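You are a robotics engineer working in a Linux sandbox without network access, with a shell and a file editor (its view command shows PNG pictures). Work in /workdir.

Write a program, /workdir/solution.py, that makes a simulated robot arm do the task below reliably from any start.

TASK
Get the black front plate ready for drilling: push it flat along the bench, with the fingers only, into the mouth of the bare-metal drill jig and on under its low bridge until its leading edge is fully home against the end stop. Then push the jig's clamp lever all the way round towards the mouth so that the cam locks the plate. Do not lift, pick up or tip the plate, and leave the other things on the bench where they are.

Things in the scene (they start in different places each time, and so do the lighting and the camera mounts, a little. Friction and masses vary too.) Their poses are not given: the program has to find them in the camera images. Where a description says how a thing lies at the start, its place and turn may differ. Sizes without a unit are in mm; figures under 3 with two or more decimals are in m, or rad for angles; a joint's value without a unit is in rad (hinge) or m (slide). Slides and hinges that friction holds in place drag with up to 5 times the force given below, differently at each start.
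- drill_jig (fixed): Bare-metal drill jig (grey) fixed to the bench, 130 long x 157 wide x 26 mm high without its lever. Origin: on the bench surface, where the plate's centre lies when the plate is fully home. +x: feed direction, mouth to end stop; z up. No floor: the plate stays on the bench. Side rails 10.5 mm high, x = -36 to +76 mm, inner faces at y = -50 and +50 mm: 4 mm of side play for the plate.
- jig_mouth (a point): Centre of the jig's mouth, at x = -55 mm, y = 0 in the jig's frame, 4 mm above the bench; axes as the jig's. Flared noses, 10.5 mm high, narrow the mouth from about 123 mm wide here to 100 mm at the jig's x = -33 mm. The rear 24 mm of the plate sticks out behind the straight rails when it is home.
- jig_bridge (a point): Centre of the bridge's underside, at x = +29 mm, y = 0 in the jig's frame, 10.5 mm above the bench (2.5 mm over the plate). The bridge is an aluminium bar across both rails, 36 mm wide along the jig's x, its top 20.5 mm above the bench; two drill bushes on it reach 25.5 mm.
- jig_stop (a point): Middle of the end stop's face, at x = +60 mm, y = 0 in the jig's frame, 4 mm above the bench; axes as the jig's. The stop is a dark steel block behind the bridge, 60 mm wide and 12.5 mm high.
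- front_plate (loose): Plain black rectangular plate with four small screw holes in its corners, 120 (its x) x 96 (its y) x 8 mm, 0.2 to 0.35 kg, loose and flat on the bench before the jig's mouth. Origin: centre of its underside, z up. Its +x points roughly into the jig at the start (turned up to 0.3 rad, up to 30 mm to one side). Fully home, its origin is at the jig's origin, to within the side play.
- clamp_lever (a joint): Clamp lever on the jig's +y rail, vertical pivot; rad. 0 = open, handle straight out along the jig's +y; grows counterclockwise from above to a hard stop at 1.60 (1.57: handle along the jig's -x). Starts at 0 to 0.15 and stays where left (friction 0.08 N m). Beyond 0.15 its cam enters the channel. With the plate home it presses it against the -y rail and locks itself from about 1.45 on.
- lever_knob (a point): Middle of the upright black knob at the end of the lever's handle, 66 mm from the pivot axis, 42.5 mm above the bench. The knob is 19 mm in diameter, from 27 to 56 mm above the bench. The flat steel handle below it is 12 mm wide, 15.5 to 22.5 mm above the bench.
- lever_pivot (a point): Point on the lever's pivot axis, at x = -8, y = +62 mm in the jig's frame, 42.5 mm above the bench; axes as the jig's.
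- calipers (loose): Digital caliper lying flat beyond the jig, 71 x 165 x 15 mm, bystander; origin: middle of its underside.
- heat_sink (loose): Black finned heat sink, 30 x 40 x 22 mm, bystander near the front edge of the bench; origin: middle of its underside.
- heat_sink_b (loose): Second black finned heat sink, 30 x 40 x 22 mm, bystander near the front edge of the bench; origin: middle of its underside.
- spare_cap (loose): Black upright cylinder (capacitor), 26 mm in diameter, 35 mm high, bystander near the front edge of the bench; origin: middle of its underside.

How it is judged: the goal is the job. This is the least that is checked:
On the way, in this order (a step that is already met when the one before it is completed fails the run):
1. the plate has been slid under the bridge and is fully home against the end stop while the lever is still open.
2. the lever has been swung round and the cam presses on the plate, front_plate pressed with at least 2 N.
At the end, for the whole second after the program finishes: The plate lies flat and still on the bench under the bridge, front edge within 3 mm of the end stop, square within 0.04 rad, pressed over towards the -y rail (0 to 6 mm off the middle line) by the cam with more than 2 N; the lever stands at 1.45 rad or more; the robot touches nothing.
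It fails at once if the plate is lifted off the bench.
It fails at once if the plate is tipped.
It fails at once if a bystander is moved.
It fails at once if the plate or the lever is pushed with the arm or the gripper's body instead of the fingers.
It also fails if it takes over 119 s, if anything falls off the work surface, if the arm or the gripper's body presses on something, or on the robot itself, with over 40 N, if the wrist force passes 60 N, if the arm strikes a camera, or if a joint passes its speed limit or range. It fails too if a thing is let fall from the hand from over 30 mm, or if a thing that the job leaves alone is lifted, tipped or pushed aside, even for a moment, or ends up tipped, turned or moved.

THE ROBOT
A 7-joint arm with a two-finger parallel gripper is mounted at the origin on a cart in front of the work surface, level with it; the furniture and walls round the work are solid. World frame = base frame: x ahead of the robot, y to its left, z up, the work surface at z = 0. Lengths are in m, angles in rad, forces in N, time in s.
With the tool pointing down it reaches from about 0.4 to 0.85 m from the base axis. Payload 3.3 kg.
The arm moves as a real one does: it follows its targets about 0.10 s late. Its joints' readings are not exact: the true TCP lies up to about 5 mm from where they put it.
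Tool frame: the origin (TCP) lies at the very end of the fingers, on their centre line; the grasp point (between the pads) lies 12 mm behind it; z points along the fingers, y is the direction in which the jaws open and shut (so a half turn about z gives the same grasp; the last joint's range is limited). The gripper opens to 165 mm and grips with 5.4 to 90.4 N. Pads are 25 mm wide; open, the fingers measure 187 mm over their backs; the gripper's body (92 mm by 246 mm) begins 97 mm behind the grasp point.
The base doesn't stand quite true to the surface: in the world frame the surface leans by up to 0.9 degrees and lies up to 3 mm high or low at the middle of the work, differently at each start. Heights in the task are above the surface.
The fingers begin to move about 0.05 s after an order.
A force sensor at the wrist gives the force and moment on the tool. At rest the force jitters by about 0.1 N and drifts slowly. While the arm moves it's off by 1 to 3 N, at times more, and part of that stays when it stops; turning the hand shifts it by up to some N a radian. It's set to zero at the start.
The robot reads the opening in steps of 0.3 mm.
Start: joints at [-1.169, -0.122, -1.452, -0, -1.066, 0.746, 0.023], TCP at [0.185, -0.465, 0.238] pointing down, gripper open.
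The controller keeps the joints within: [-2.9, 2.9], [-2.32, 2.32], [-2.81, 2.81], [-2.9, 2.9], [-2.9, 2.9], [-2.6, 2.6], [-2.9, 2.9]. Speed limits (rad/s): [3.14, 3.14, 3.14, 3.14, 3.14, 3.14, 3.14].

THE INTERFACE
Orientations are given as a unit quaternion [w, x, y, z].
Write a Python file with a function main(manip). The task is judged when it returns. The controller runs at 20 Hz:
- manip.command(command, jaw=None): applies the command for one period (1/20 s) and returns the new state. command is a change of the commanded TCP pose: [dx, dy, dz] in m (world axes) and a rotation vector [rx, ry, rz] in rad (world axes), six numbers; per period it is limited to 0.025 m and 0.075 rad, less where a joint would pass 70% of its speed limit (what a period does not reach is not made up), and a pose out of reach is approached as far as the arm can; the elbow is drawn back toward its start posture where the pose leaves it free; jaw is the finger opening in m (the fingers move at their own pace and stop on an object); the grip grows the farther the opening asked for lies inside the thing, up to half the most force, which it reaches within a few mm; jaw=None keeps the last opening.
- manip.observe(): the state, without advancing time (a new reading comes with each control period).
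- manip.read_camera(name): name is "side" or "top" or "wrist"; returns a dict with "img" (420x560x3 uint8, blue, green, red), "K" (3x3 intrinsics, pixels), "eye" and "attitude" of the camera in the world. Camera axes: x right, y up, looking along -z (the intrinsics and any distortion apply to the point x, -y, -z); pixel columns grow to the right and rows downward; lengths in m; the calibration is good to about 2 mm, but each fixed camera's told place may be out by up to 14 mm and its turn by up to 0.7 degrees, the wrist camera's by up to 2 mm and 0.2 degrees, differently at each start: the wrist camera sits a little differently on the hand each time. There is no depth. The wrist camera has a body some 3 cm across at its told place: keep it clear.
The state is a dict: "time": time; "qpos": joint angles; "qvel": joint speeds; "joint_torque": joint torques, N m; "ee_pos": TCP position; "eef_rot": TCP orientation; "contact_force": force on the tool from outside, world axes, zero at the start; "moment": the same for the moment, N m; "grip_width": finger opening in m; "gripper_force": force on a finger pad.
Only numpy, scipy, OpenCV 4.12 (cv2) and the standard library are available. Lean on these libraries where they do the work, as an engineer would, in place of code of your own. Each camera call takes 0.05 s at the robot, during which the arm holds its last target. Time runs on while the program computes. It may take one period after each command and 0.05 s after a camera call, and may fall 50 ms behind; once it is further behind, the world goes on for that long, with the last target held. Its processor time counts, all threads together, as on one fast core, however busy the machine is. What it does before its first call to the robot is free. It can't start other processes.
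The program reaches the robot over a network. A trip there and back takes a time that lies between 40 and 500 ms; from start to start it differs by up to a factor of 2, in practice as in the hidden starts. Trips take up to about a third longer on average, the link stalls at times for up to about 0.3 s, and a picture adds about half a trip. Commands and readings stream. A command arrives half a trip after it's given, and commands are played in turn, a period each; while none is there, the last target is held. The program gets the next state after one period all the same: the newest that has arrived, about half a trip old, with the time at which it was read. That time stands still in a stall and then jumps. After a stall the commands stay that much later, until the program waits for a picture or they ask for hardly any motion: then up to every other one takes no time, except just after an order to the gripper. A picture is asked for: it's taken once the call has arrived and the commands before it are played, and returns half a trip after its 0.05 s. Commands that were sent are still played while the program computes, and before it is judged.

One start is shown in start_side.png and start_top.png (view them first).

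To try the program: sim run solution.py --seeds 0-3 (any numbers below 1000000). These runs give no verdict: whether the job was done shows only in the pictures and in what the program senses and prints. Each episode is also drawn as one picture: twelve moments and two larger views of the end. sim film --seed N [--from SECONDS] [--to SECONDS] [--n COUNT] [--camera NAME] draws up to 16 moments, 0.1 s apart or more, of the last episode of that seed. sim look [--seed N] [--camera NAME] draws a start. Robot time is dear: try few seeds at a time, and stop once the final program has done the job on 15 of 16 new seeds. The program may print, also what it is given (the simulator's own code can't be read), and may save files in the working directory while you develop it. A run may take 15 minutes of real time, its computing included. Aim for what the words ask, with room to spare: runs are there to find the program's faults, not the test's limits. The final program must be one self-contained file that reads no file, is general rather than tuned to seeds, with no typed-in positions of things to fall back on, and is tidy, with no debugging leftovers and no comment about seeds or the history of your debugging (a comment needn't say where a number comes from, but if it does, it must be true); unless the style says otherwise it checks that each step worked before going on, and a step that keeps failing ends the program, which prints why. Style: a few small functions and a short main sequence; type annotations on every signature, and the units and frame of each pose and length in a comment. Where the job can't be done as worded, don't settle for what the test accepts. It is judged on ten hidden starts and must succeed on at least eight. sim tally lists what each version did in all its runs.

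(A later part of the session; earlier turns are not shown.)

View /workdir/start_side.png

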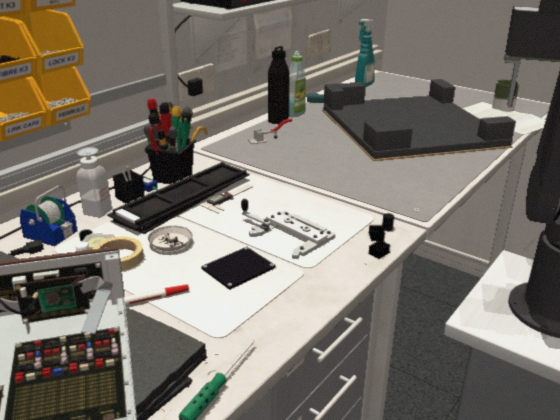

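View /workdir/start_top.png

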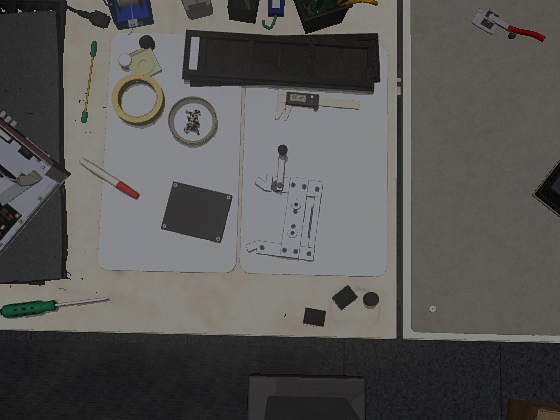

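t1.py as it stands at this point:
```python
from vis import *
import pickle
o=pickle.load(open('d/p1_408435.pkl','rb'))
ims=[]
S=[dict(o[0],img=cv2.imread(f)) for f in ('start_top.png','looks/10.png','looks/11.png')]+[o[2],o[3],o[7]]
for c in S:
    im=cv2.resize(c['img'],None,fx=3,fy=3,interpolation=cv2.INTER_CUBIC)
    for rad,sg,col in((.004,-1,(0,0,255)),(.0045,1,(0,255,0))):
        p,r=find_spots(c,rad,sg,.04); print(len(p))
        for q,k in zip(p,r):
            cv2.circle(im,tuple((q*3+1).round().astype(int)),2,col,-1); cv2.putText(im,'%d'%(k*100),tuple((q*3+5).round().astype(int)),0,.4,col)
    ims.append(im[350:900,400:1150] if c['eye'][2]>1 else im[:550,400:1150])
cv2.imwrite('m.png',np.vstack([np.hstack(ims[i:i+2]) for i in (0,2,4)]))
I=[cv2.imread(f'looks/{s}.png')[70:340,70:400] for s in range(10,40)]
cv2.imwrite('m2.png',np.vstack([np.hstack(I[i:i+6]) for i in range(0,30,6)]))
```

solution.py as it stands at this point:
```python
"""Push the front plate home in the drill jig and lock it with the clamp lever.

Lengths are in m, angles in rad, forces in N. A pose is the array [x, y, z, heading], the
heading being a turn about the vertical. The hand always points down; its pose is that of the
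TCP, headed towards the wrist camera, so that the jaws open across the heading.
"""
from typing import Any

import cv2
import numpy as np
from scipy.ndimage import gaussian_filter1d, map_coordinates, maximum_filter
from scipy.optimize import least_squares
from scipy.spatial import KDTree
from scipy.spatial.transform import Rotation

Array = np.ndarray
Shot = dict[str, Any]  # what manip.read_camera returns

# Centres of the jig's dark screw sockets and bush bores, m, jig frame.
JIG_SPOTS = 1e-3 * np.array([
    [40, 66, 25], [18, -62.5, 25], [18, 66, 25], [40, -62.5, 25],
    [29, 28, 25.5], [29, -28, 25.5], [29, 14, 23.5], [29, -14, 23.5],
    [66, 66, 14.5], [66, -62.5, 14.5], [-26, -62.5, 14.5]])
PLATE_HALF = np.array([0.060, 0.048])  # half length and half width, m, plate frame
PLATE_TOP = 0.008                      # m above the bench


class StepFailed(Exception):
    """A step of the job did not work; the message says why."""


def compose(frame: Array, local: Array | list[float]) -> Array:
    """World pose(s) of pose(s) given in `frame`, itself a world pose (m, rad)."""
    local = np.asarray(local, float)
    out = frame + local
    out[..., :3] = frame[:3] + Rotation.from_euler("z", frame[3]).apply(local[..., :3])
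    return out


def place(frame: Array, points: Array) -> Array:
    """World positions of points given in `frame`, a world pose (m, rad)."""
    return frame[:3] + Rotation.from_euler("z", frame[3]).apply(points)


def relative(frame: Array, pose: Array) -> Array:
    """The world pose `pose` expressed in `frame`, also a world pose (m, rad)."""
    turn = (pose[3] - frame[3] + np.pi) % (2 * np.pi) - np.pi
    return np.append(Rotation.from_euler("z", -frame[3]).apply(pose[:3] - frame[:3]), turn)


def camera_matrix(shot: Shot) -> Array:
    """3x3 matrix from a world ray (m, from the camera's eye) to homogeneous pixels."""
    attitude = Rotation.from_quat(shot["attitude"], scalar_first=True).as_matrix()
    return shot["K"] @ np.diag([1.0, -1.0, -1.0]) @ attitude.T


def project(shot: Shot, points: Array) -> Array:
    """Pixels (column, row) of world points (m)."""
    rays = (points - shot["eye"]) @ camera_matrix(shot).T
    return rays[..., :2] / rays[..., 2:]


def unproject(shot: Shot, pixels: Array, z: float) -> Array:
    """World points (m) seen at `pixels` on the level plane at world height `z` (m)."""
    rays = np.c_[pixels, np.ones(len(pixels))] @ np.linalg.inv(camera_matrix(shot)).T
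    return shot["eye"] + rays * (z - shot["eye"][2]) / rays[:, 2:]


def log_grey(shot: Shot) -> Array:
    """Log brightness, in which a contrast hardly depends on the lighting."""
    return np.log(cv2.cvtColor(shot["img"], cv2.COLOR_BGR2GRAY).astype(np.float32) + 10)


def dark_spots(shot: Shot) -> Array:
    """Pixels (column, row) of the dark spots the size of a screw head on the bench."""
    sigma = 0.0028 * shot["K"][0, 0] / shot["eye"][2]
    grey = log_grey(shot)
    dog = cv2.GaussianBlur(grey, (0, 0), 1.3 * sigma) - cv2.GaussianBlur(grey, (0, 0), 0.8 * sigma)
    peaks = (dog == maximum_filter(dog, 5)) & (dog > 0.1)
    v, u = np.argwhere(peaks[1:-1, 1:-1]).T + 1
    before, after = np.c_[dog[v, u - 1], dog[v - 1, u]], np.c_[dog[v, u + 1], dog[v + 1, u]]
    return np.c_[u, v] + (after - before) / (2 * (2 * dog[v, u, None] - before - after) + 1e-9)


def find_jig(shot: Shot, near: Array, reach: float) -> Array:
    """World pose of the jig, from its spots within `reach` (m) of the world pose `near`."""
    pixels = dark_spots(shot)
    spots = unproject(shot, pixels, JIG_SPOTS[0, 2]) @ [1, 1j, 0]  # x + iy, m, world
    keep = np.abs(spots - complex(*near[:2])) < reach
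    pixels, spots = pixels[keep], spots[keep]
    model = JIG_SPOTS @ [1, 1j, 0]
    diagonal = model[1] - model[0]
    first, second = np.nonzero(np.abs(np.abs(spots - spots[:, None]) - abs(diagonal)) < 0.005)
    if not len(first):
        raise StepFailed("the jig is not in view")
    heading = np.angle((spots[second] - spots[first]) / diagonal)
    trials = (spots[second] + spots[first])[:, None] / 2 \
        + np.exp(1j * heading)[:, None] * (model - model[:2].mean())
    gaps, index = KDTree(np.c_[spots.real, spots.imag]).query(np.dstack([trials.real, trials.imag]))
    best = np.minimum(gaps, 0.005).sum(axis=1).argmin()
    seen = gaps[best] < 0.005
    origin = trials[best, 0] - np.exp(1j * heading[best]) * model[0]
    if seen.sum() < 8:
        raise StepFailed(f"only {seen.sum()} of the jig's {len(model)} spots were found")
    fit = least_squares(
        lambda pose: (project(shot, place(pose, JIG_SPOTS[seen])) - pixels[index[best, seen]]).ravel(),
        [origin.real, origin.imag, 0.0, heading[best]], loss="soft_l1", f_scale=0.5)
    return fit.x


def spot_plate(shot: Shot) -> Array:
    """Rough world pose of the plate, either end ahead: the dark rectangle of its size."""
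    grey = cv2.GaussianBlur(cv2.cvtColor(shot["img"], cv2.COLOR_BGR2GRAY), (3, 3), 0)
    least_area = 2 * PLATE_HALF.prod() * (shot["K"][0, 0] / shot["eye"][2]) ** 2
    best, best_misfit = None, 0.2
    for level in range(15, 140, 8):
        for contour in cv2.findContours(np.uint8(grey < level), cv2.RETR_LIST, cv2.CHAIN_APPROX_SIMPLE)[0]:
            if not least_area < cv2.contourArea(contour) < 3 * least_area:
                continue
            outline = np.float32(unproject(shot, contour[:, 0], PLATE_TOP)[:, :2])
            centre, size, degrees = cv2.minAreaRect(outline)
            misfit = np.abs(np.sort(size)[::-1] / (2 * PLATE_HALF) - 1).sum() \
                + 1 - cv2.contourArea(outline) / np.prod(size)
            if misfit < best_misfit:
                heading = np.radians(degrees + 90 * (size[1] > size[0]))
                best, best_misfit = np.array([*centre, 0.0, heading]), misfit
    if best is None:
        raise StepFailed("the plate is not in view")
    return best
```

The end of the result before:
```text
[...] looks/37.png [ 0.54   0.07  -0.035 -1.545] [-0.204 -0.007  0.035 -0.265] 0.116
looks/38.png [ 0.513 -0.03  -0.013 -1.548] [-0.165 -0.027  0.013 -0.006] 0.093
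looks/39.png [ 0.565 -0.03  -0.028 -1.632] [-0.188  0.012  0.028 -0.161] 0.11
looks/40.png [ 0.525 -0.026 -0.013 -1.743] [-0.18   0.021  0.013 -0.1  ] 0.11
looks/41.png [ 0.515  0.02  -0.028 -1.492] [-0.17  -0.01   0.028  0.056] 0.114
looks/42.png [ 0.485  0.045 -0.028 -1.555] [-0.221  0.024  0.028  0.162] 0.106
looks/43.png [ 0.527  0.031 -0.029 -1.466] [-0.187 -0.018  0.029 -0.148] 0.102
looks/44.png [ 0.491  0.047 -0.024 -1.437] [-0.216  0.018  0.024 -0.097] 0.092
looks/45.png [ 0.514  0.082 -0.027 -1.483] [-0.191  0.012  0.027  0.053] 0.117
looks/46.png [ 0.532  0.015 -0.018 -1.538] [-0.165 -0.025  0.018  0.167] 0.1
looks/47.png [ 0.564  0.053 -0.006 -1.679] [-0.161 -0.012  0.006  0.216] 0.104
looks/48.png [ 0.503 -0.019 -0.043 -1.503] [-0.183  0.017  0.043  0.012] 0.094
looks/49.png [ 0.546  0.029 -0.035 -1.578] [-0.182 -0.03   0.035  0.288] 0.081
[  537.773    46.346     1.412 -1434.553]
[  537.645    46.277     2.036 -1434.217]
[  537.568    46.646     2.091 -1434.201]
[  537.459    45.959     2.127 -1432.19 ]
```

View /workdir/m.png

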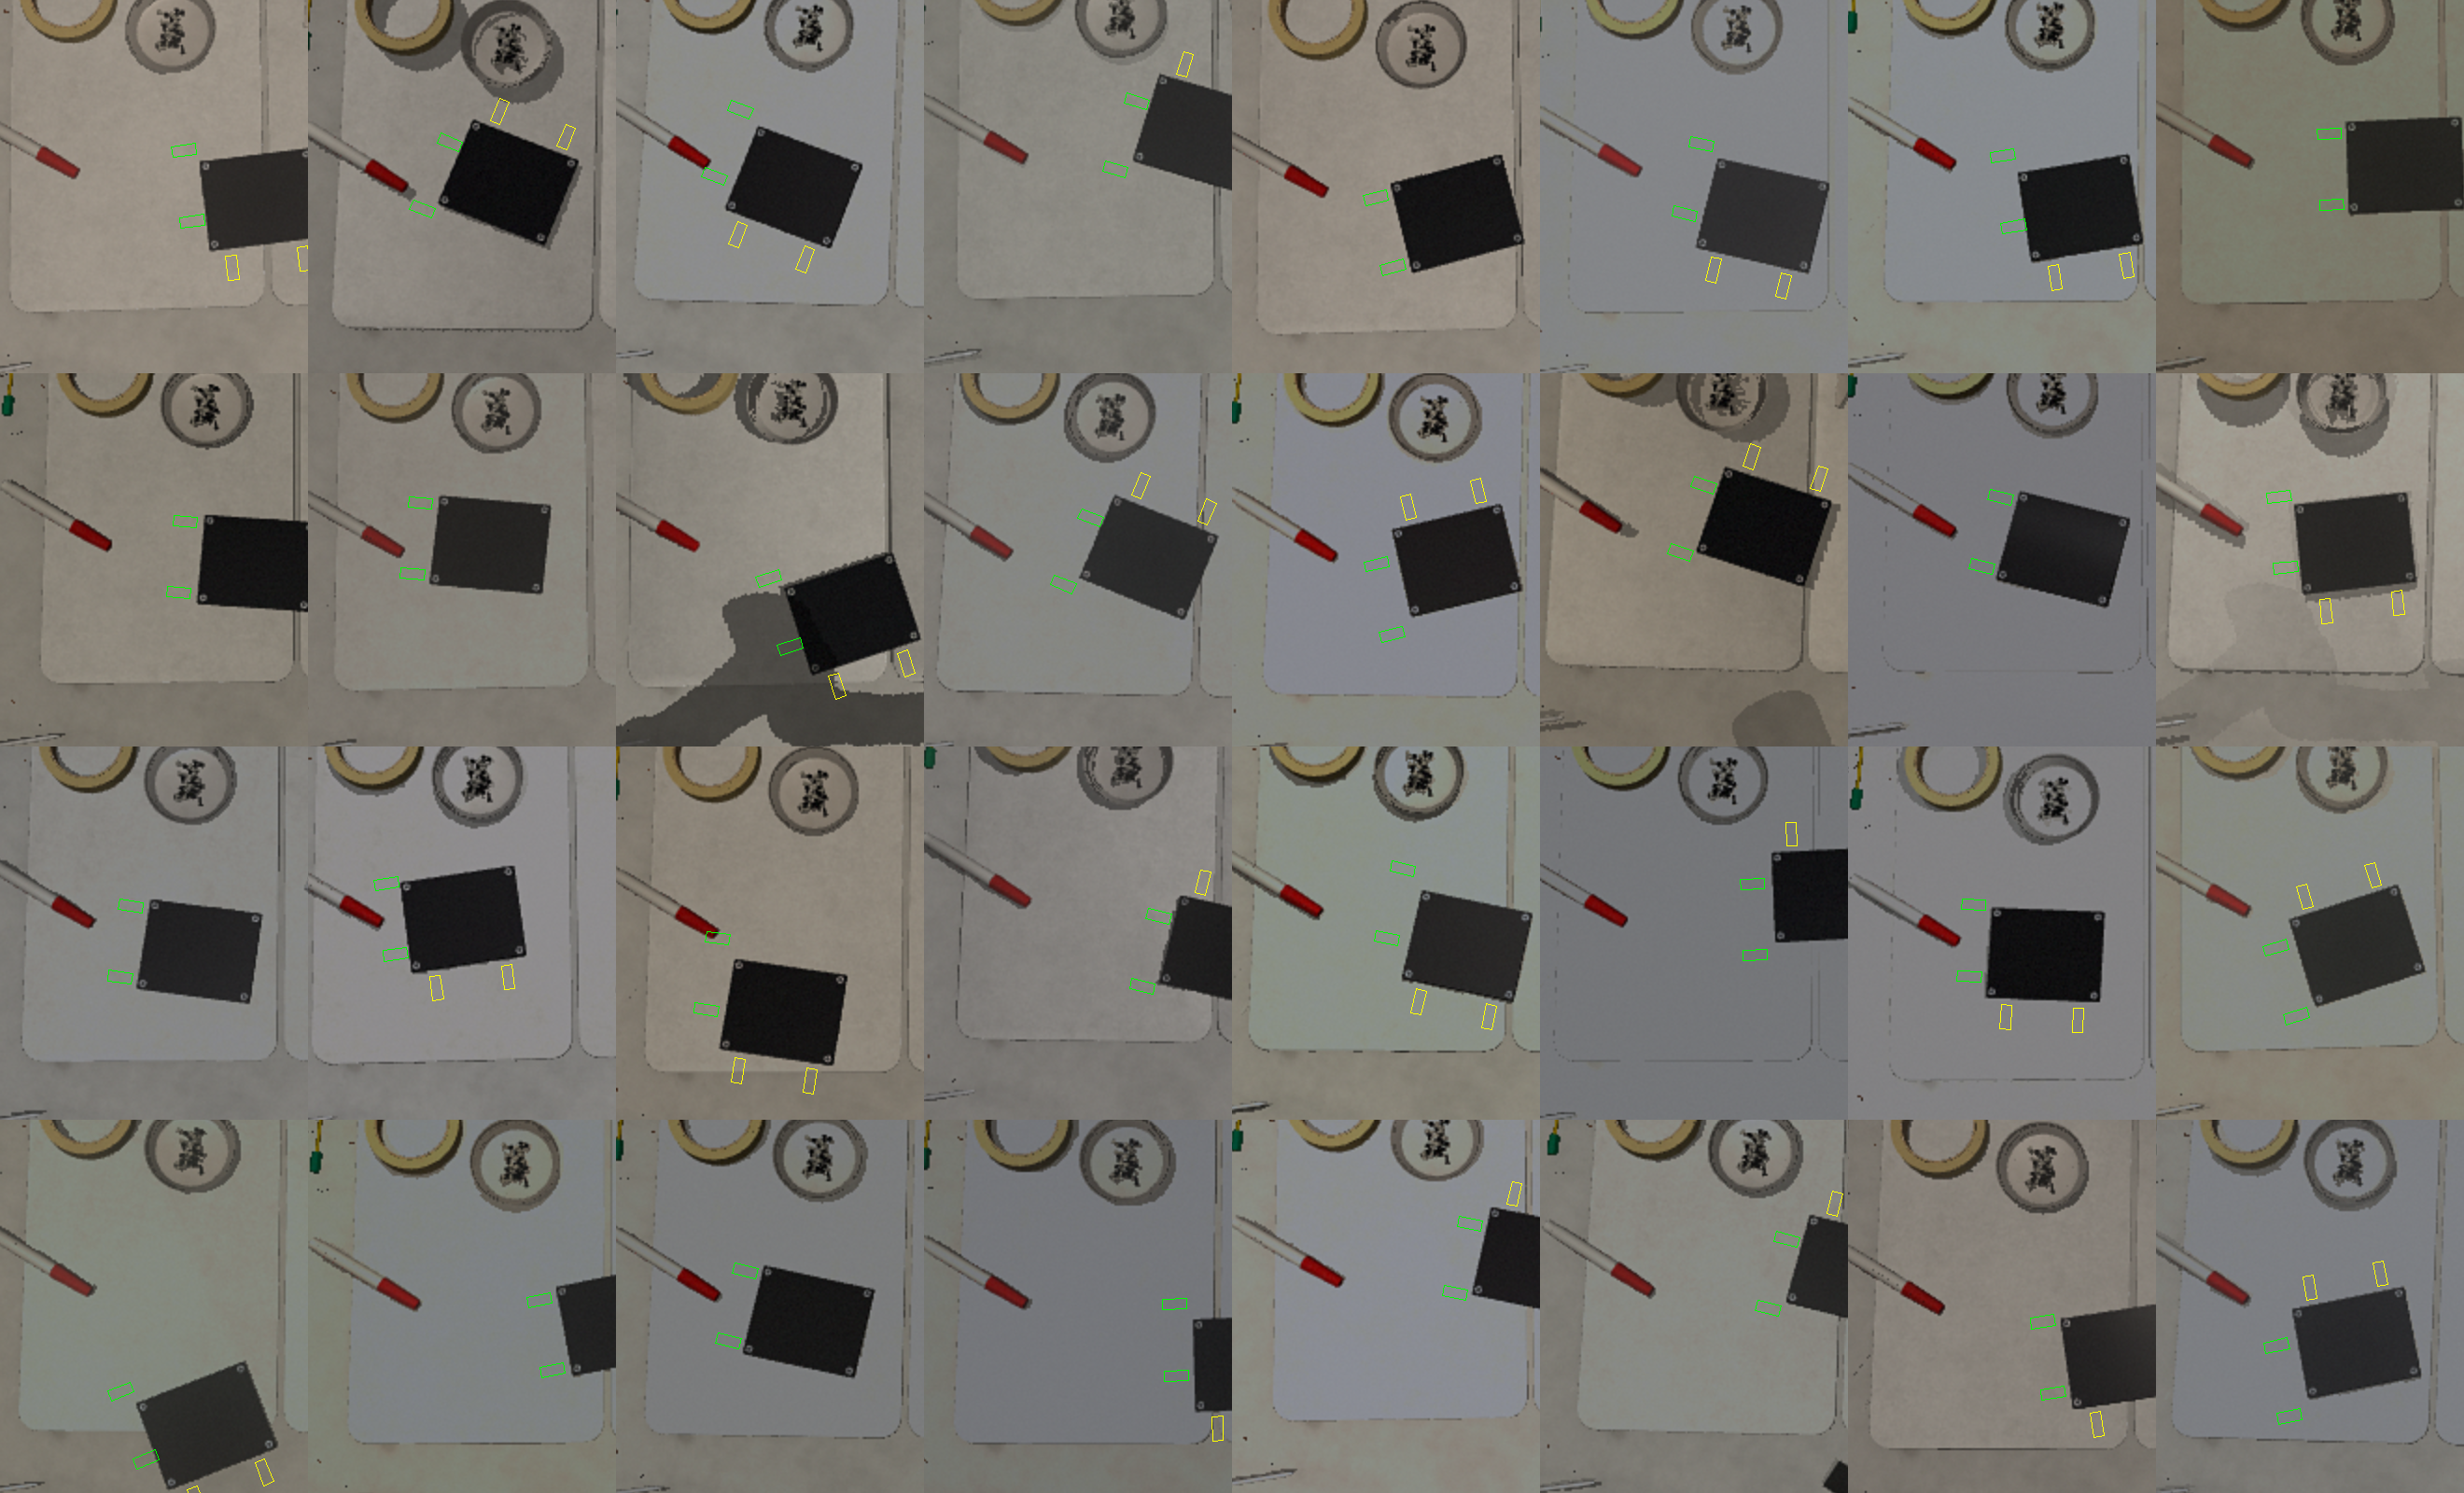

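```bash
cd /workdir; cat > solution.py <<'E'
"""Push the front plate home in the drill jig and lock it with the clamp lever.

Lengths are in m, angles in rad, forces in N. A pose is the array [x, y, z, heading], the
heading being a turn about the vertical. The hand always points down; its pose is that of the
TCP, headed towards the wrist camera, so that the jaws open across the heading.
"""
from collections.abc import Callable
from typing import Any

import cv2
import numpy as np
from scipy.ndimage import map_coordinates, maximum_filter
from scipy.optimize import least_squares
from scipy.spatial import KDTree
from scipy.spatial.transform import Rotation

Array = np.ndarray
Vector = Array | list[float]
Shot = dict[str, Any]  # what manip.read_camera returns

# Centres of the jig's dark screw sockets and bush bores, m, jig frame; a diagonal pair first.
JIG_SPOTS = 1e-3 * np.array([
    [40, 66, 25], [18, -62.5, 25], [18, 66, 25], [40, -62.5, 25],
    [29, 28, 25.5], [29, -28, 25.5], [29, 14, 23.5], [29, -14, 23.5],
    [66, 66, 14.5], [66, -62.5, 14.5], [-26, -62.5, 14.5]])
RAILS_START = -0.036                   # x at which the straight rails begin, m, jig frame
SQUARE_BY = -0.120                     # x of the plate's centre just short of the mouth, m, jig frame
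PIVOT = np.array([-0.008, 0.062])      # lever axis, m, jig frame
KNOB_ARM, KNOB_RADIUS = 0.066, 0.0095  # knob's distance from the lever axis and its radius, m
KNOB_HEIGHT = 0.0425                   # m above the bench
LEVER_STOP = 1.60                      # rad from open
PLATE_HALF = np.array([0.060, 0.048])  # half length and half width, m, plate frame
PLATE_TOP = 0.008                      # m above the bench

FINGER_HALF = np.array([0.0125, 0.0055])  # half size of a finger along and across the heading, m
JAW_CHOICES = (0.066, 0.076, 0.050, 0.030)  # openings to push the plate with, best first, m
VIEW_LEAD = 0.095                      # centre of the wrist camera's free view ahead of the TCP, m
VIEW_Z, TRAVEL_Z = 0.22, 0.08          # TCP heights for pictures and for travel, m above the bench
PLATE_PUSH_Z, KNOB_PUSH_Z = 0.003, 0.032  # TCP heights for pushing, m above the bench
STANDOFF = 0.008                       # room left for errors of position before a contact, m
MAX_LEAD = 0.006                       # how far a guarded move's target may outrun the TCP, m
PERIOD, DEADLINE = 0.05, 116.0         # s
TRIES = 3


class StepFailed(Exception):
    """A step of the job did not work; the message says why."""


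# ---------------------------------------------------------------- geometry

def place(frame: Array, points: Vector) -> Array:
    """Points (m) given in the frame of the pose `frame`, in that pose's parent frame."""
    return frame[:3] + Rotation.from_euler("z", frame[3]).apply(points)


def compose(frame: Array, pose: Vector) -> Array:
    """A pose (m, rad) given in the frame of the pose `frame`, in that pose's parent frame."""
    return np.append(place(frame, pose[:3]), frame[3] + pose[3])


def relative(frame: Array, pose: Array) -> Array:
    """`pose` expressed in the frame of the pose `frame` (m, rad); the inverse of compose."""
    turn = (pose[3] - frame[3] + np.pi) % (2 * np.pi) - np.pi
    return np.append(Rotation.from_euler("z", -frame[3]).apply(pose[:3] - frame[:3]), turn)


def knob_pose(angle: float) -> Array:
    """Pose of the knob on the bench (jig frame) at a lever angle (rad), headed as it opens."""
    return np.array([*(PIVOT + KNOB_ARM * np.array([-np.sin(angle), np.cos(angle)])), 0, angle])


def camera_matrix(shot: Shot) -> Array:
    """3x3 matrix from a ray (m, world axes, from the camera's eye) to homogeneous pixels."""
    attitude = Rotation.from_quat(shot["attitude"], scalar_first=True).as_matrix()
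    return shot["K"] @ np.diag([1.0, -1.0, -1.0]) @ attitude.T


def project(shot: Shot, points: Array) -> Array:
    """Pixels (column, row) of world points (m)."""
    rays = (points - shot["eye"]) @ camera_matrix(shot).T
    return rays[..., :2] / rays[..., 2:]


def unproject(shot: Shot, pixels: Array, z: float) -> Array:
    """World points (m) seen at `pixels` (column, row) on the level plane at world height z (m)."""
    rays = np.c_[pixels, np.ones(len(pixels))] @ np.linalg.inv(camera_matrix(shot)).T
    return shot["eye"] + rays * (z - shot["eye"][2]) / rays[:, 2:]


# ---------------------------------------------------------------- vision

def log_grey(shot: Shot) -> Array:
    """Log brightness, in which a contrast hardly depends on the lighting."""
    return np.log(cv2.cvtColor(shot["img"], cv2.COLOR_BGR2GRAY).astype(np.float32) + 10)


def brightness_at(shot: Shot, points: Array) -> Array:
    """Smoothed log brightness at world points (m); NaN outside the picture."""
    column, row = np.moveaxis(project(shot, points), -1, 0)
    return map_coordinates(cv2.GaussianBlur(log_grey(shot), (0, 0), 0.8), [row, column],
                           order=1, cval=np.nan)


def dark_spots(shot: Shot) -> Array:
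    """Pixels (column, row) of the dark spots that are the size of a screw head on the bench."""
    sigma = 0.0028 * shot["K"][0, 0] / shot["eye"][2]  # pixels
    grey = log_grey(shot)
    dog = cv2.GaussianBlur(grey, (0, 0), 1.3 * sigma) - cv2.GaussianBlur(grey, (0, 0), 0.8 * sigma)
    peaks = (dog == maximum_filter(dog, 5)) & (dog > 0.08)
    v, u = np.argwhere(peaks[1:-1, 1:-1]).T + 1
    before, after = np.c_[dog[v, u - 1], dog[v - 1, u]], np.c_[dog[v, u + 1], dog[v + 1, u]]
    return np.c_[u, v] + (after - before) / (2 * (2 * dog[v, u, None] - before - after) + 1e-9)


def find_jig(shot: Shot, near: Array, reach: float) -> Array:
    """World pose of the jig, from its spots within `reach` (m) of the world pose `near`."""
    pixels = dark_spots(shot)
    spots = unproject(shot, pixels, JIG_SPOTS[0, 2]) @ [1, 1j, 0]  # x + iy, m, world
    close = np.abs(spots - complex(*near[:2])) < reach
    pixels, spots = pixels[close], spots[close]
    model, slack = JIG_SPOTS @ [1, 1j, 0], 0.005                   # m, jig frame
    diagonal = model[1] - model[0]
    first, second = np.nonzero(np.abs(np.abs(spots - spots[:, None]) - abs(diagonal)) < 1.5 * slack)
    if not len(first):
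        raise StepFailed("the jig is not in view")
    turns = np.exp(1j * np.angle((spots[second] - spots[first]) / diagonal))
    origins = (spots[first] + spots[second]) / 2 - turns * model[:2].mean()
    trials = origins[:, None] + turns[:, None] * model
    gaps, index = KDTree(np.c_[spots.real, spots.imag]).query(np.dstack([trials.real, trials.imag]))
    best = np.minimum(gaps, slack).sum(axis=1).argmin()
    seen = gaps[best] < slack
    if seen.sum() < 8:
        raise StepFailed(f"only {seen.sum()} of the jig's {len(model)} spots were found")

    def misfit(pose: Array) -> Array:
        """Pixel errors for a world pose, and a weak pull of its height to zero."""
        errors = project(shot, place(pose, JIG_SPOTS[seen])) - pixels[index[best, seen]]
        return np.append(errors, 100 * pose[2])

    start = [origins[best].real, origins[best].imag, 0.0, np.angle(turns[best])]
    return least_squares(misfit, start, loss="soft_l1", f_scale=0.5).x


def spot_plate(shot: Shot) -> Array:
    """Rough world pose of the plate, either end ahead: the dark rectangle of its size."""
    grey = cv2.GaussianBlur(cv2.cvtColor(shot["img"], cv2.COLOR_BGR2GRAY), (3, 3), 0)
    area = 4 * PLATE_HALF.prod() * (shot["K"][0, 0] / shot["eye"][2]) ** 2  # pixels
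    best, best_misfit = None, 0.2
    for level in range(15, 140, 8):
        contours, _ = cv2.findContours(np.uint8(grey < level), cv2.RETR_LIST, cv2.CHAIN_APPROX_SIMPLE)
        for contour in (c for c in contours if 0.5 < cv2.contourArea(c) / area < 1.5):
            outline = np.float32(unproject(shot, contour[:, 0], PLATE_TOP)[:, :2])  # m, world
            centre, size, degrees = cv2.minAreaRect(outline)
            misfit = (np.abs(np.sort(size)[::-1] / (2 * PLATE_HALF) - 1).sum()
                      + 1 - cv2.contourArea(outline) / np.prod(size))
            if misfit < best_misfit:
                heading = np.radians(degrees + 90 * (size[1] > size[0]))
                best, best_misfit = np.array([*centre, 0.0, heading]), misfit
    if best is None:
        raise StepFailed("the plate is not in view")
    return best


def plate_outline() -> tuple[Array, Array]:
    """Points (m) on the plate's top edges, clear of its holes, and their normals; plate frame."""
    points, normals = [], []
    for normal in np.array([[1, 0], [0, 1], [-1, 0], [0, -1]]):
        half = PLATE_HALF @ np.abs(normal[::-1]) - 0.012
        for along in np.arange(-half, half + 1e-6, 0.003):
            points.append([*(normal * PLATE_HALF + along * normal[::-1]), PLATE_TOP])
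            normals.append([*normal, 0])
    return np.array(points), np.array(normals, float)


def fit_plate(shot: Shot, jig: Array, plate: Array) -> Array:
    """Plate pose (jig frame) fitted to its edges outside the rails, from the guess `plate`.

    `jig` is the jig's world pose.
    """
    points, normals = plate_outline()
    for reach in (0.014, 0.006, 0.004):  # m to either side of the expected edge
        free = place(plate, points)[:, 0] < RAILS_START - 0.003
        offsets = np.arange(-reach, reach, 0.00025)
        lines = points[free, None] + offsets[:, None] * normals[free, None]
        lines = place(plate, lines.reshape(-1, 3))
        profile = brightness_at(shot, place(jig, lines)).reshape(free.sum(), -1)
        # The innermost rise in brightness is the plate's edge; a later one ends its shadow.
        rise = np.nan_to_num(profile[:, 10:] - profile[:, :-10])
        edge = (rise > 0.2) & (rise == maximum_filter(rise, (1, 9)))
        hit = edge.any(axis=1)
        found = lines.reshape(free.sum(), -1, 3)[hit, edge.argmax(axis=1)[hit] + 5]  # m, jig frame
        point, normal = points[free][hit], normals[free][hit]
        if hit.sum() < 10:
            raise StepFailed("the plate is not where it was expected")

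        def misfit(xy_heading: Array) -> Array:
            """Distances (m) of the edge points from the outline of a plate so placed (jig frame)."""
            pose = np.insert(xy_heading, 2, 0)
            outward = Rotation.from_euler("z", pose[3]).apply(normal)
            return np.sum((found - place(pose, point)) * outward, axis=1)

        fit = least_squares(misfit, plate[[0, 1, 3]], loss="cauchy", f_scale=reach / 10)
        plate = np.insert(fit.x, 2, 0)
    good = np.abs(fit.fun) < 0.0015
    if good.sum() < 0.6 * free.sum() or np.abs(normal[good, :2]).sum(axis=0).min() < 3:
        raise StepFailed("the plate's edges could not be made out")
    return plate


def lever_angle(shot: Shot, jig: Array) -> float:
    """Lever angle (rad): the middle of the darkest stretch of the knob's arc; `jig`: world pose."""
    angles = np.arange(-0.3, 1.9, 0.005)
    arc = np.array([knob_pose(angle)[:3] for angle in angles]) + [0, 0, KNOB_HEIGHT]  # m, jig frame
    profile = brightness_at(shot, place(jig, arc))
    darkest, ground = np.nanargmin(profile), np.nanmedian(profile)
    dark = profile < profile[darkest] + min(0.7, (ground - profile[darkest]) / 2)
    stretch = angles[dark & (np.cumsum(~dark) == np.cumsum(~dark)[darkest])]
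    if not 0.6 < np.ptp(stretch) * KNOB_ARM / (2 * KNOB_RADIUS) < 1.5:
        raise StepFailed("the lever's knob could not be made out")
    return float(stretch.mean())


def coloured_things(shot: Shot) -> Array:
    """World points (m) of strongly coloured things on the bench, such as pens."""
    hsv = cv2.cvtColor(cv2.blur(shot["img"], (3, 3)), cv2.COLOR_BGR2HSV)
    return unproject(shot, np.argwhere((hsv[..., 1] > 130) & (hsv[..., 2] > 40))[:, ::-1], 0.005)


# ---------------------------------------------------------------- motion

class Arm:
    """Drives the hand through world poses and keeps track of its commanded pose."""

    def __init__(self, manip: Any) -> None:
        self.manip = manip
        self.jaw: float | None = None  # commanded opening, m
        self.resync()

    def resync(self) -> None:
        """Take the resting hand's measured pose for its commanded one (m, rad, world)."""
        self.state = self.manip.observe()
        self.rotation = Rotation.from_quat(self.state["eef_rot"], scalar_first=True)
        ahead = self.rotation.apply([-1, 0, 0])
        self.pose = np.append(self.state["ee_pos"], np.arctan2(ahead[1], ahead[0]))

    def step(self, pose: Array) -> None:
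        """Command a world pose (m, rad) close to the last one, for one period."""
        if self.state["time"] > DEADLINE:
            raise TimeoutError("the time is up")
        rotation = Rotation.from_euler("yz", [np.pi, pose[3]])
        change = np.append(pose[:3] - self.pose[:3], (rotation * self.rotation.inv()).as_rotvec())
        self.state = self.manip.command(change, jaw=self.jaw)
        self.pose, self.rotation = pose, rotation

    def lag(self) -> float:
        """Distance (m) from the TCP's last reading to its target."""
        return float(np.linalg.norm(self.pose[:3] - self.state["ee_pos"]))

    def settle(self) -> None:
        """Hold the target until the arm has reached it, or for 1.5 s."""
        for count in range(30):
            self.step(self.pose)
            if count >= 3 and self.lag() < 0.001 and np.abs(self.state["qvel"]).max() < 0.02:
                return

    def move(self, goal: Array, speed: float = 0.25) -> None:
        """Go smoothly and straight to a world pose (m, rad), at up to `speed` (m/s)."""
        start, change = self.pose, goal - self.pose
        seconds = 1.5 * max(np.linalg.norm(change[:3]) / speed, abs(change[3]) / 1.1, 0.25)
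        for share in np.linspace(0, 1, int(seconds / PERIOD) + 2)[1:]:
            self.step(start + change * share ** 2 * (3 - 2 * share))

    def force(self) -> Array:
        """Mean force on the resting tool (N, world axes)."""
        readings = []
        for _ in range(4):
            self.step(self.pose)
            readings.append(self.state["contact_force"])
        return np.mean(readings, axis=0)

    def feel(self, goal: Array, speed: float, tare: Array, limit: float) -> bool:
        """Go to a world pose (m, rad) at `speed` (m/s); stop and return True on meeting resistance.

        Resistance is a force that differs from `tare` (N, world axes) by over `limit` (N).
        """
        start = self.pose
        steps = max(1, round(np.linalg.norm(goal[:3] - start[:3]) / (speed * PERIOD)))
        done = 0
        while done < steps:
            done += self.lag() < max(MAX_LEAD, 0.4 * speed)
            self.step(start + (goal - start) * done / steps)
            if np.linalg.norm(self.state["contact_force"] - tare) > limit:
                return True
        return False

    def rise(self, z: float) -> None:
        """Go straight up to the world height z (m), unless already above it."""
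        if self.pose[2] < z:
            self.move(np.array([*self.pose[:2], z, self.pose[3]]))


# ---------------------------------------------------------------- steps of the job

def look(arm: Arm, centre: Array, measure: Callable[[Shot], Any]) -> Any:
    """Apply `measure` to a wrist picture of the world pose `centre`, moving a little if it fails."""
    arm.rise(centre[2] + TRAVEL_Z)
    for shift in ([0, 0], [0.015, 0.02], [-0.015, -0.02]):  # m, frame of `centre`
        arm.move(compose(centre, [shift[0] - VIEW_LEAD, shift[1], VIEW_Z, 0]))
        arm.settle()
        try:
            return measure(arm.manip.read_camera("wrist"))
        except StepFailed as failure:
            reason = failure
    raise reason


def see_plate(arm: Arm, jig: Array, plate: Array) -> Array:
    """Plate pose (jig frame) seen from above its expected pose `plate`; `jig`: world pose."""
    centre = compose(jig, [min(plate[0], -0.015), plate[1], 0, 0])
    return look(arm, centre, lambda shot: fit_plate(shot, jig, plate))


def survey(arm: Arm) -> tuple[Array, Array, Array]:
    """The jig's world pose, the plate's pose (jig frame) and world points (m) to keep clear of."""
    top = arm.manip.read_camera("top")
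    top_plate = spot_plate(top)
    top_jig = find_jig(top, top_plate, 0.35)
    plate = relative(top_jig, top_plate) * [1, 1, 0, 1]
    plate[3] = (plate[3] + np.pi / 2) % np.pi - np.pi / 2
    jig = look(arm, compose(top_jig, [0.02, 0, 0, 0]), lambda shot: find_jig(shot, top_jig, 0.16))
    arm.resync()
    plate = see_plate(arm, jig, plate)
    return jig, plate, coloured_things(top) + (compose(jig, plate) - top_plate)[:3]


def touch_bench(arm: Arm, spot: Array) -> float:
    """Feel for the bench at the world pose `spot`; hover at pushing height; return its z (m, world)."""
    arm.move(spot + [0, 0, TRAVEL_Z, 0])
    arm.move(spot + [0, 0, 0.016, 0], 0.12)
    arm.settle()
    tare = arm.force()
    touched = (arm.feel(spot + [0, 0, 0.006, 0], 0.008, tare, 4.0)
               or arm.feel(spot - [0, 0, 0.012, 0], 0.004, tare, 4.0))
    bench = float(arm.state["ee_pos"][2])
    if not touched or abs(bench - spot[2]) > 0.007:
        arm.rise(spot[2] + TRAVEL_Z)
        raise StepFailed("the fingers did not meet the bench at its height")
    arm.move(np.array([*spot[:2], bench + PLATE_PUSH_Z, spot[3]]))
    arm.settle()
    return bench


def clearest_jaw(hand: Array, obstacles: Array) -> float:
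    """Opening (m) that best clears the `obstacles` (m, world) with the hand at a world pose."""
    local = np.abs(Rotation.from_euler("z", -hand[3]).apply(obstacles - hand[:3])[:, :2])

    def room(jaw: float) -> float:
        """Distance (m) from the fingers to the nearest obstacle, up to the standoff."""
        outside = np.abs(local - [0, jaw / 2 + FINGER_HALF[1]]) - FINGER_HALF
        return np.linalg.norm(np.maximum(outside, 0), axis=1).min(initial=STANDOFF)

    return max(JAW_CHOICES, key=room)


def back_off(arm: Arm, away: Array) -> None:
    """Draw the fingers back along the level unit vector `away` (world axes), clear of the contact."""
    arm.move(arm.pose + np.append(0.012 * away, 0), 0.05)
    arm.settle()


def push_sideways(arm: Arm, jig: Array, plate: Array, obstacles: Array) -> Array:
    """Push the plate (pose in the jig frame) onto the jig's middle line; return its new pose."""
    side = np.sign(plate[1])
    reach = PLATE_HALF[1] + FINGER_HALF[0]  # plate centre to TCP at contact, m
    start = compose(jig, compose(plate, [0, side * (reach + STANDOFF), 0, np.pi / 2]))
    arm.jaw = clearest_jaw(start, obstacles)
    height = touch_bench(arm, start) + PLATE_PUSH_Z - jig[2]  # m, jig frame
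    centred = plate * [1, 0, 1, 1]
    tare = arm.force()
    for pose in (plate, centred):
        hand = compose(jig, compose(pose, [0, side * reach, height, np.pi / 2]))
        if arm.feel(hand, 0.02, tare, 15.0):
            break
    arm.settle()
    back_off(arm, side * np.array([np.cos(start[3]), np.sin(start[3]), 0]))
    return see_plate(arm, jig, centred)


def push_in(arm: Arm, jig: Array, plate: Array, obstacles: Array, jig_floor: float) -> Array:
    """Square up the plate (pose in the jig frame) and push it to the stop; return its new pose.

    `jig_floor` is the world height (m) of the bench in the jig's mouth.
    """
    reach = PLATE_HALF[0] + FINGER_HALF[0]  # plate centre to TCP at contact, m
    start = compose(jig, compose(plate, [-reach - STANDOFF, 0, 0, 0]))
    arm.jaw = clearest_jaw(start, obstacles)
    floor = touch_bench(arm, start)
    square_x = max(SQUARE_BY, min(plate[0] + 0.03, -STANDOFF))
    route = [(plate, 0.02, 15.0),  # plate pose (jig frame), speed (m/s), force limit (N)
             (np.array([square_x, 0, 0, 0]), 0.025, 15.0),
             (np.array([-STANDOFF, 0, 0, 0]), 0.015, 15.0),
             (np.array([STANDOFF + 0.004, 0, 0, 0]), 0.004, 12.0)]
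    tare = arm.force()
    for pose, speed, limit in route:
        hand = compose(jig, compose(pose, [-reach, 0, 0, 0]))
        hand[2] = np.interp(pose[0], [min(plate[0], -0.05), 0.02], [floor, jig_floor]) + PLATE_PUSH_Z
        if arm.feel(hand, speed, tare, limit):
            break
    reached = compose(relative(jig, np.append(arm.state["ee_pos"], arm.pose[3])), [reach, 0, 0, 0])
    back_off(arm, -np.array([np.cos(jig[3]), np.sin(jig[3]), 0]))
    return see_plate(arm, jig, reached * [1, 1, 0, 1])


def is_home(plate: Array) -> bool:
    """Whether a plate pose (m, rad, jig frame) is square against the end stop."""
    return abs(plate[0]) < 0.0015 and abs(plate[1]) < 0.004 and abs(plate[3]) < 0.04


def feed_plate(arm: Arm, jig: Array, plate: Array, obstacles: Array) -> None:
    """Bring the plate (pose in the jig frame) fully home; `jig`: world pose."""
    arm.jaw = JAW_CHOICES[0]
    jig_floor = touch_bench(arm, compose(jig, [-0.05, 0, 0, 0]))
    arm.rise(jig[2] + TRAVEL_Z)
    for _ in range(TRIES):
        if abs(plate[1]) > 0.008:
            plate = push_sideways(arm, jig, plate, obstacles)
    if abs(plate[1]) > 0.008:
        raise StepFailed(f"the plate stays {1e3 * plate[1]:.0f} mm off the jig's middle line")
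    for _ in range(TRIES):
        plate = push_in(arm, jig, plate, obstacles, jig_floor)
        if is_home(plate):
            return
    raise StepFailed(f"the plate stays {-1e3 * plate[0]:.1f} mm short of the end stop")


def swing_lever(arm: Arm, jig: Array, angle: float) -> None:
    """Push the knob from `angle` (rad) round to its stop with the shut fingers; `jig`: world pose."""
    def hand(at: float) -> Array:
        """World pose of the hand, flat against the knob at a lever angle (rad)."""
        return compose(jig, compose(knob_pose(at), [KNOB_RADIUS + FINGER_HALF[0], 0, KNOB_PUSH_Z, 0]))

    margin = STANDOFF / KNOB_ARM  # rad
    arm.jaw = 0.0
    arm.move(hand(angle - margin) + [0, 0, TRAVEL_Z - KNOB_PUSH_Z, 0])
    arm.settle()
    tare = arm.force()
    if not arm.feel(hand(angle - margin), 0.03, tare, 8.0):
        for at in np.arange(angle - margin, LEVER_STOP + 1.5 * margin, 0.04):
            if arm.feel(hand(at), 0.018 if at < LEVER_STOP - margin else 0.005, tare, 22.0):
                break
    back_off(arm, np.array([np.cos(arm.pose[3]), np.sin(arm.pose[3]), 0]))


def lock_plate(arm: Arm, jig: Array) -> None:
    """Close the lever and check that the plate is still home; `jig`: world pose."""
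    centre = compose(jig, [-0.015, 0, 0, 0])
    angle = look(arm, centre, lambda shot: lever_angle(shot, jig))
    for _ in range(TRIES):
        swing_lever(arm, jig, angle)
        angle, plate = look(arm, centre,
                            lambda shot: (lever_angle(shot, jig), fit_plate(shot, jig, np.zeros(4))))
        if not is_home(plate):
            raise StepFailed(f"the cam has drawn the plate {-1e3 * plate[0]:.1f} mm off the end stop")
        if angle > LEVER_STOP - 0.06:
            print(f"Locked: lever at {angle:.2f} rad; plate at x {1e3 * plate[0]:.1f} mm, "
                  f"y {1e3 * plate[1]:.1f} mm, turned {plate[3]:.3f} rad in the jig")
            return
    raise StepFailed(f"the lever stays at {angle:.2f} rad")


def main(manip: Any) -> None:
    arm = Arm(manip)
    try:
        jig, plate, obstacles = survey(arm)
        feed_plate(arm, jig, plate, obstacles)
        lock_plate(arm, jig)
    except (StepFailed, TimeoutError) as failure:
        print(f"Stopped: {failure}")
E
cat > devtail.py <<'E'

# ---- development logging
import pickle
np.set_printoptions(precision=1,suppress=True,linewidth=200)
_LOG={'shots':[],'states':[],'ev':[]}
class _M:
    def __init__(s,m): s.m=m; s.t=0
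    def observe(s): return s.m.observe()
    def command(s,c,jaw=None):
        st=s.m.command(c,jaw=jaw); s.t=st['time']; _LOG['states'].append((np.array(c),st)); return st
    def read_camera(s,n):
        c=s.m.read_camera(n); _LOG['shots'].append((s.t,n,c)); return c
def _wrap(name,fmt):
    f=globals()[name]
    def g(*a):
        try: r=f(*a)
        except StepFailed as e:
            print('  !!',name,e); raise
        print('%5.1f'%_mm.t,name,fmt(a,r)); _LOG['ev'].append((_mm.t,name,r)); return r
    globals()[name]=g
_wrap('find_jig',lambda a,r:r*1e3)
_wrap('fit_plate',lambda a,r:(a[2]*1e3,r*1e3).__repr__().replace('array',''))
_wrap('lever_angle',lambda a,r:round(r,3))
_wrap('touch_bench',lambda a,r:'%.1f (exp %.1f) jaw %s'%(r*1e3,a[1][2]*1e3,a[0].jaw))
_wrap('back_off',lambda a,r:'')
_main=main
def main(m):
    global _mm
    _mm=_M(m)
    try: _main(_mm)
    finally:
        key=int(_LOG['shots'][0][2]['eye'][0]*1e6); print('log',key)
        pickle.dump(_LOG,open('d/run_%d.pkl'%key,'wb'))
E
cat solution.py devtail.py > dev.py
cat > t3.py <<'E'
from solution import *
import pickle,time
np.set_printoptions(precision=2,suppress=True,linewidth=200)
o=pickle.load(open('d/p1_408435.pkl','rb'))
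p=spot_plate(o[0]); j=find_jig(o[0],p,.35); r=relative(j,p)*[1,1,0,1]; r[3]=(r[3]+np.pi/2)%np.pi-np.pi/2
J=find_jig(o[2],j,.16); print(j*1e3,J*1e3,r*1e3)
t=time.time(); print(fit_plate(o[7],J,r)*1e3,time.time()-t)
for c in o[2:4]: t=time.time(); print(lever_angle(c,J),time.time()-t)
import glob
for f in sorted(glob.glob('looks/*')):
    c=dict(o[0],img=cv2.imread(f))
    try: find_jig(c,spot_plate(c),.35)
    except StepFailed as e: print(f,e)
E
python3 t3.py
```

```text
[  523.82    65.47    -2.67 -1435.78] [  537.77    46.34     1.34 -1434.56] [-207.65   -4.92    0.    -58.54]
[-208.97   -3.22    0.    -53.78] 0.05387759208679199
0.08000000000000036 0.011535406112670898
0.08250000000000036 0.011775970458984375
```

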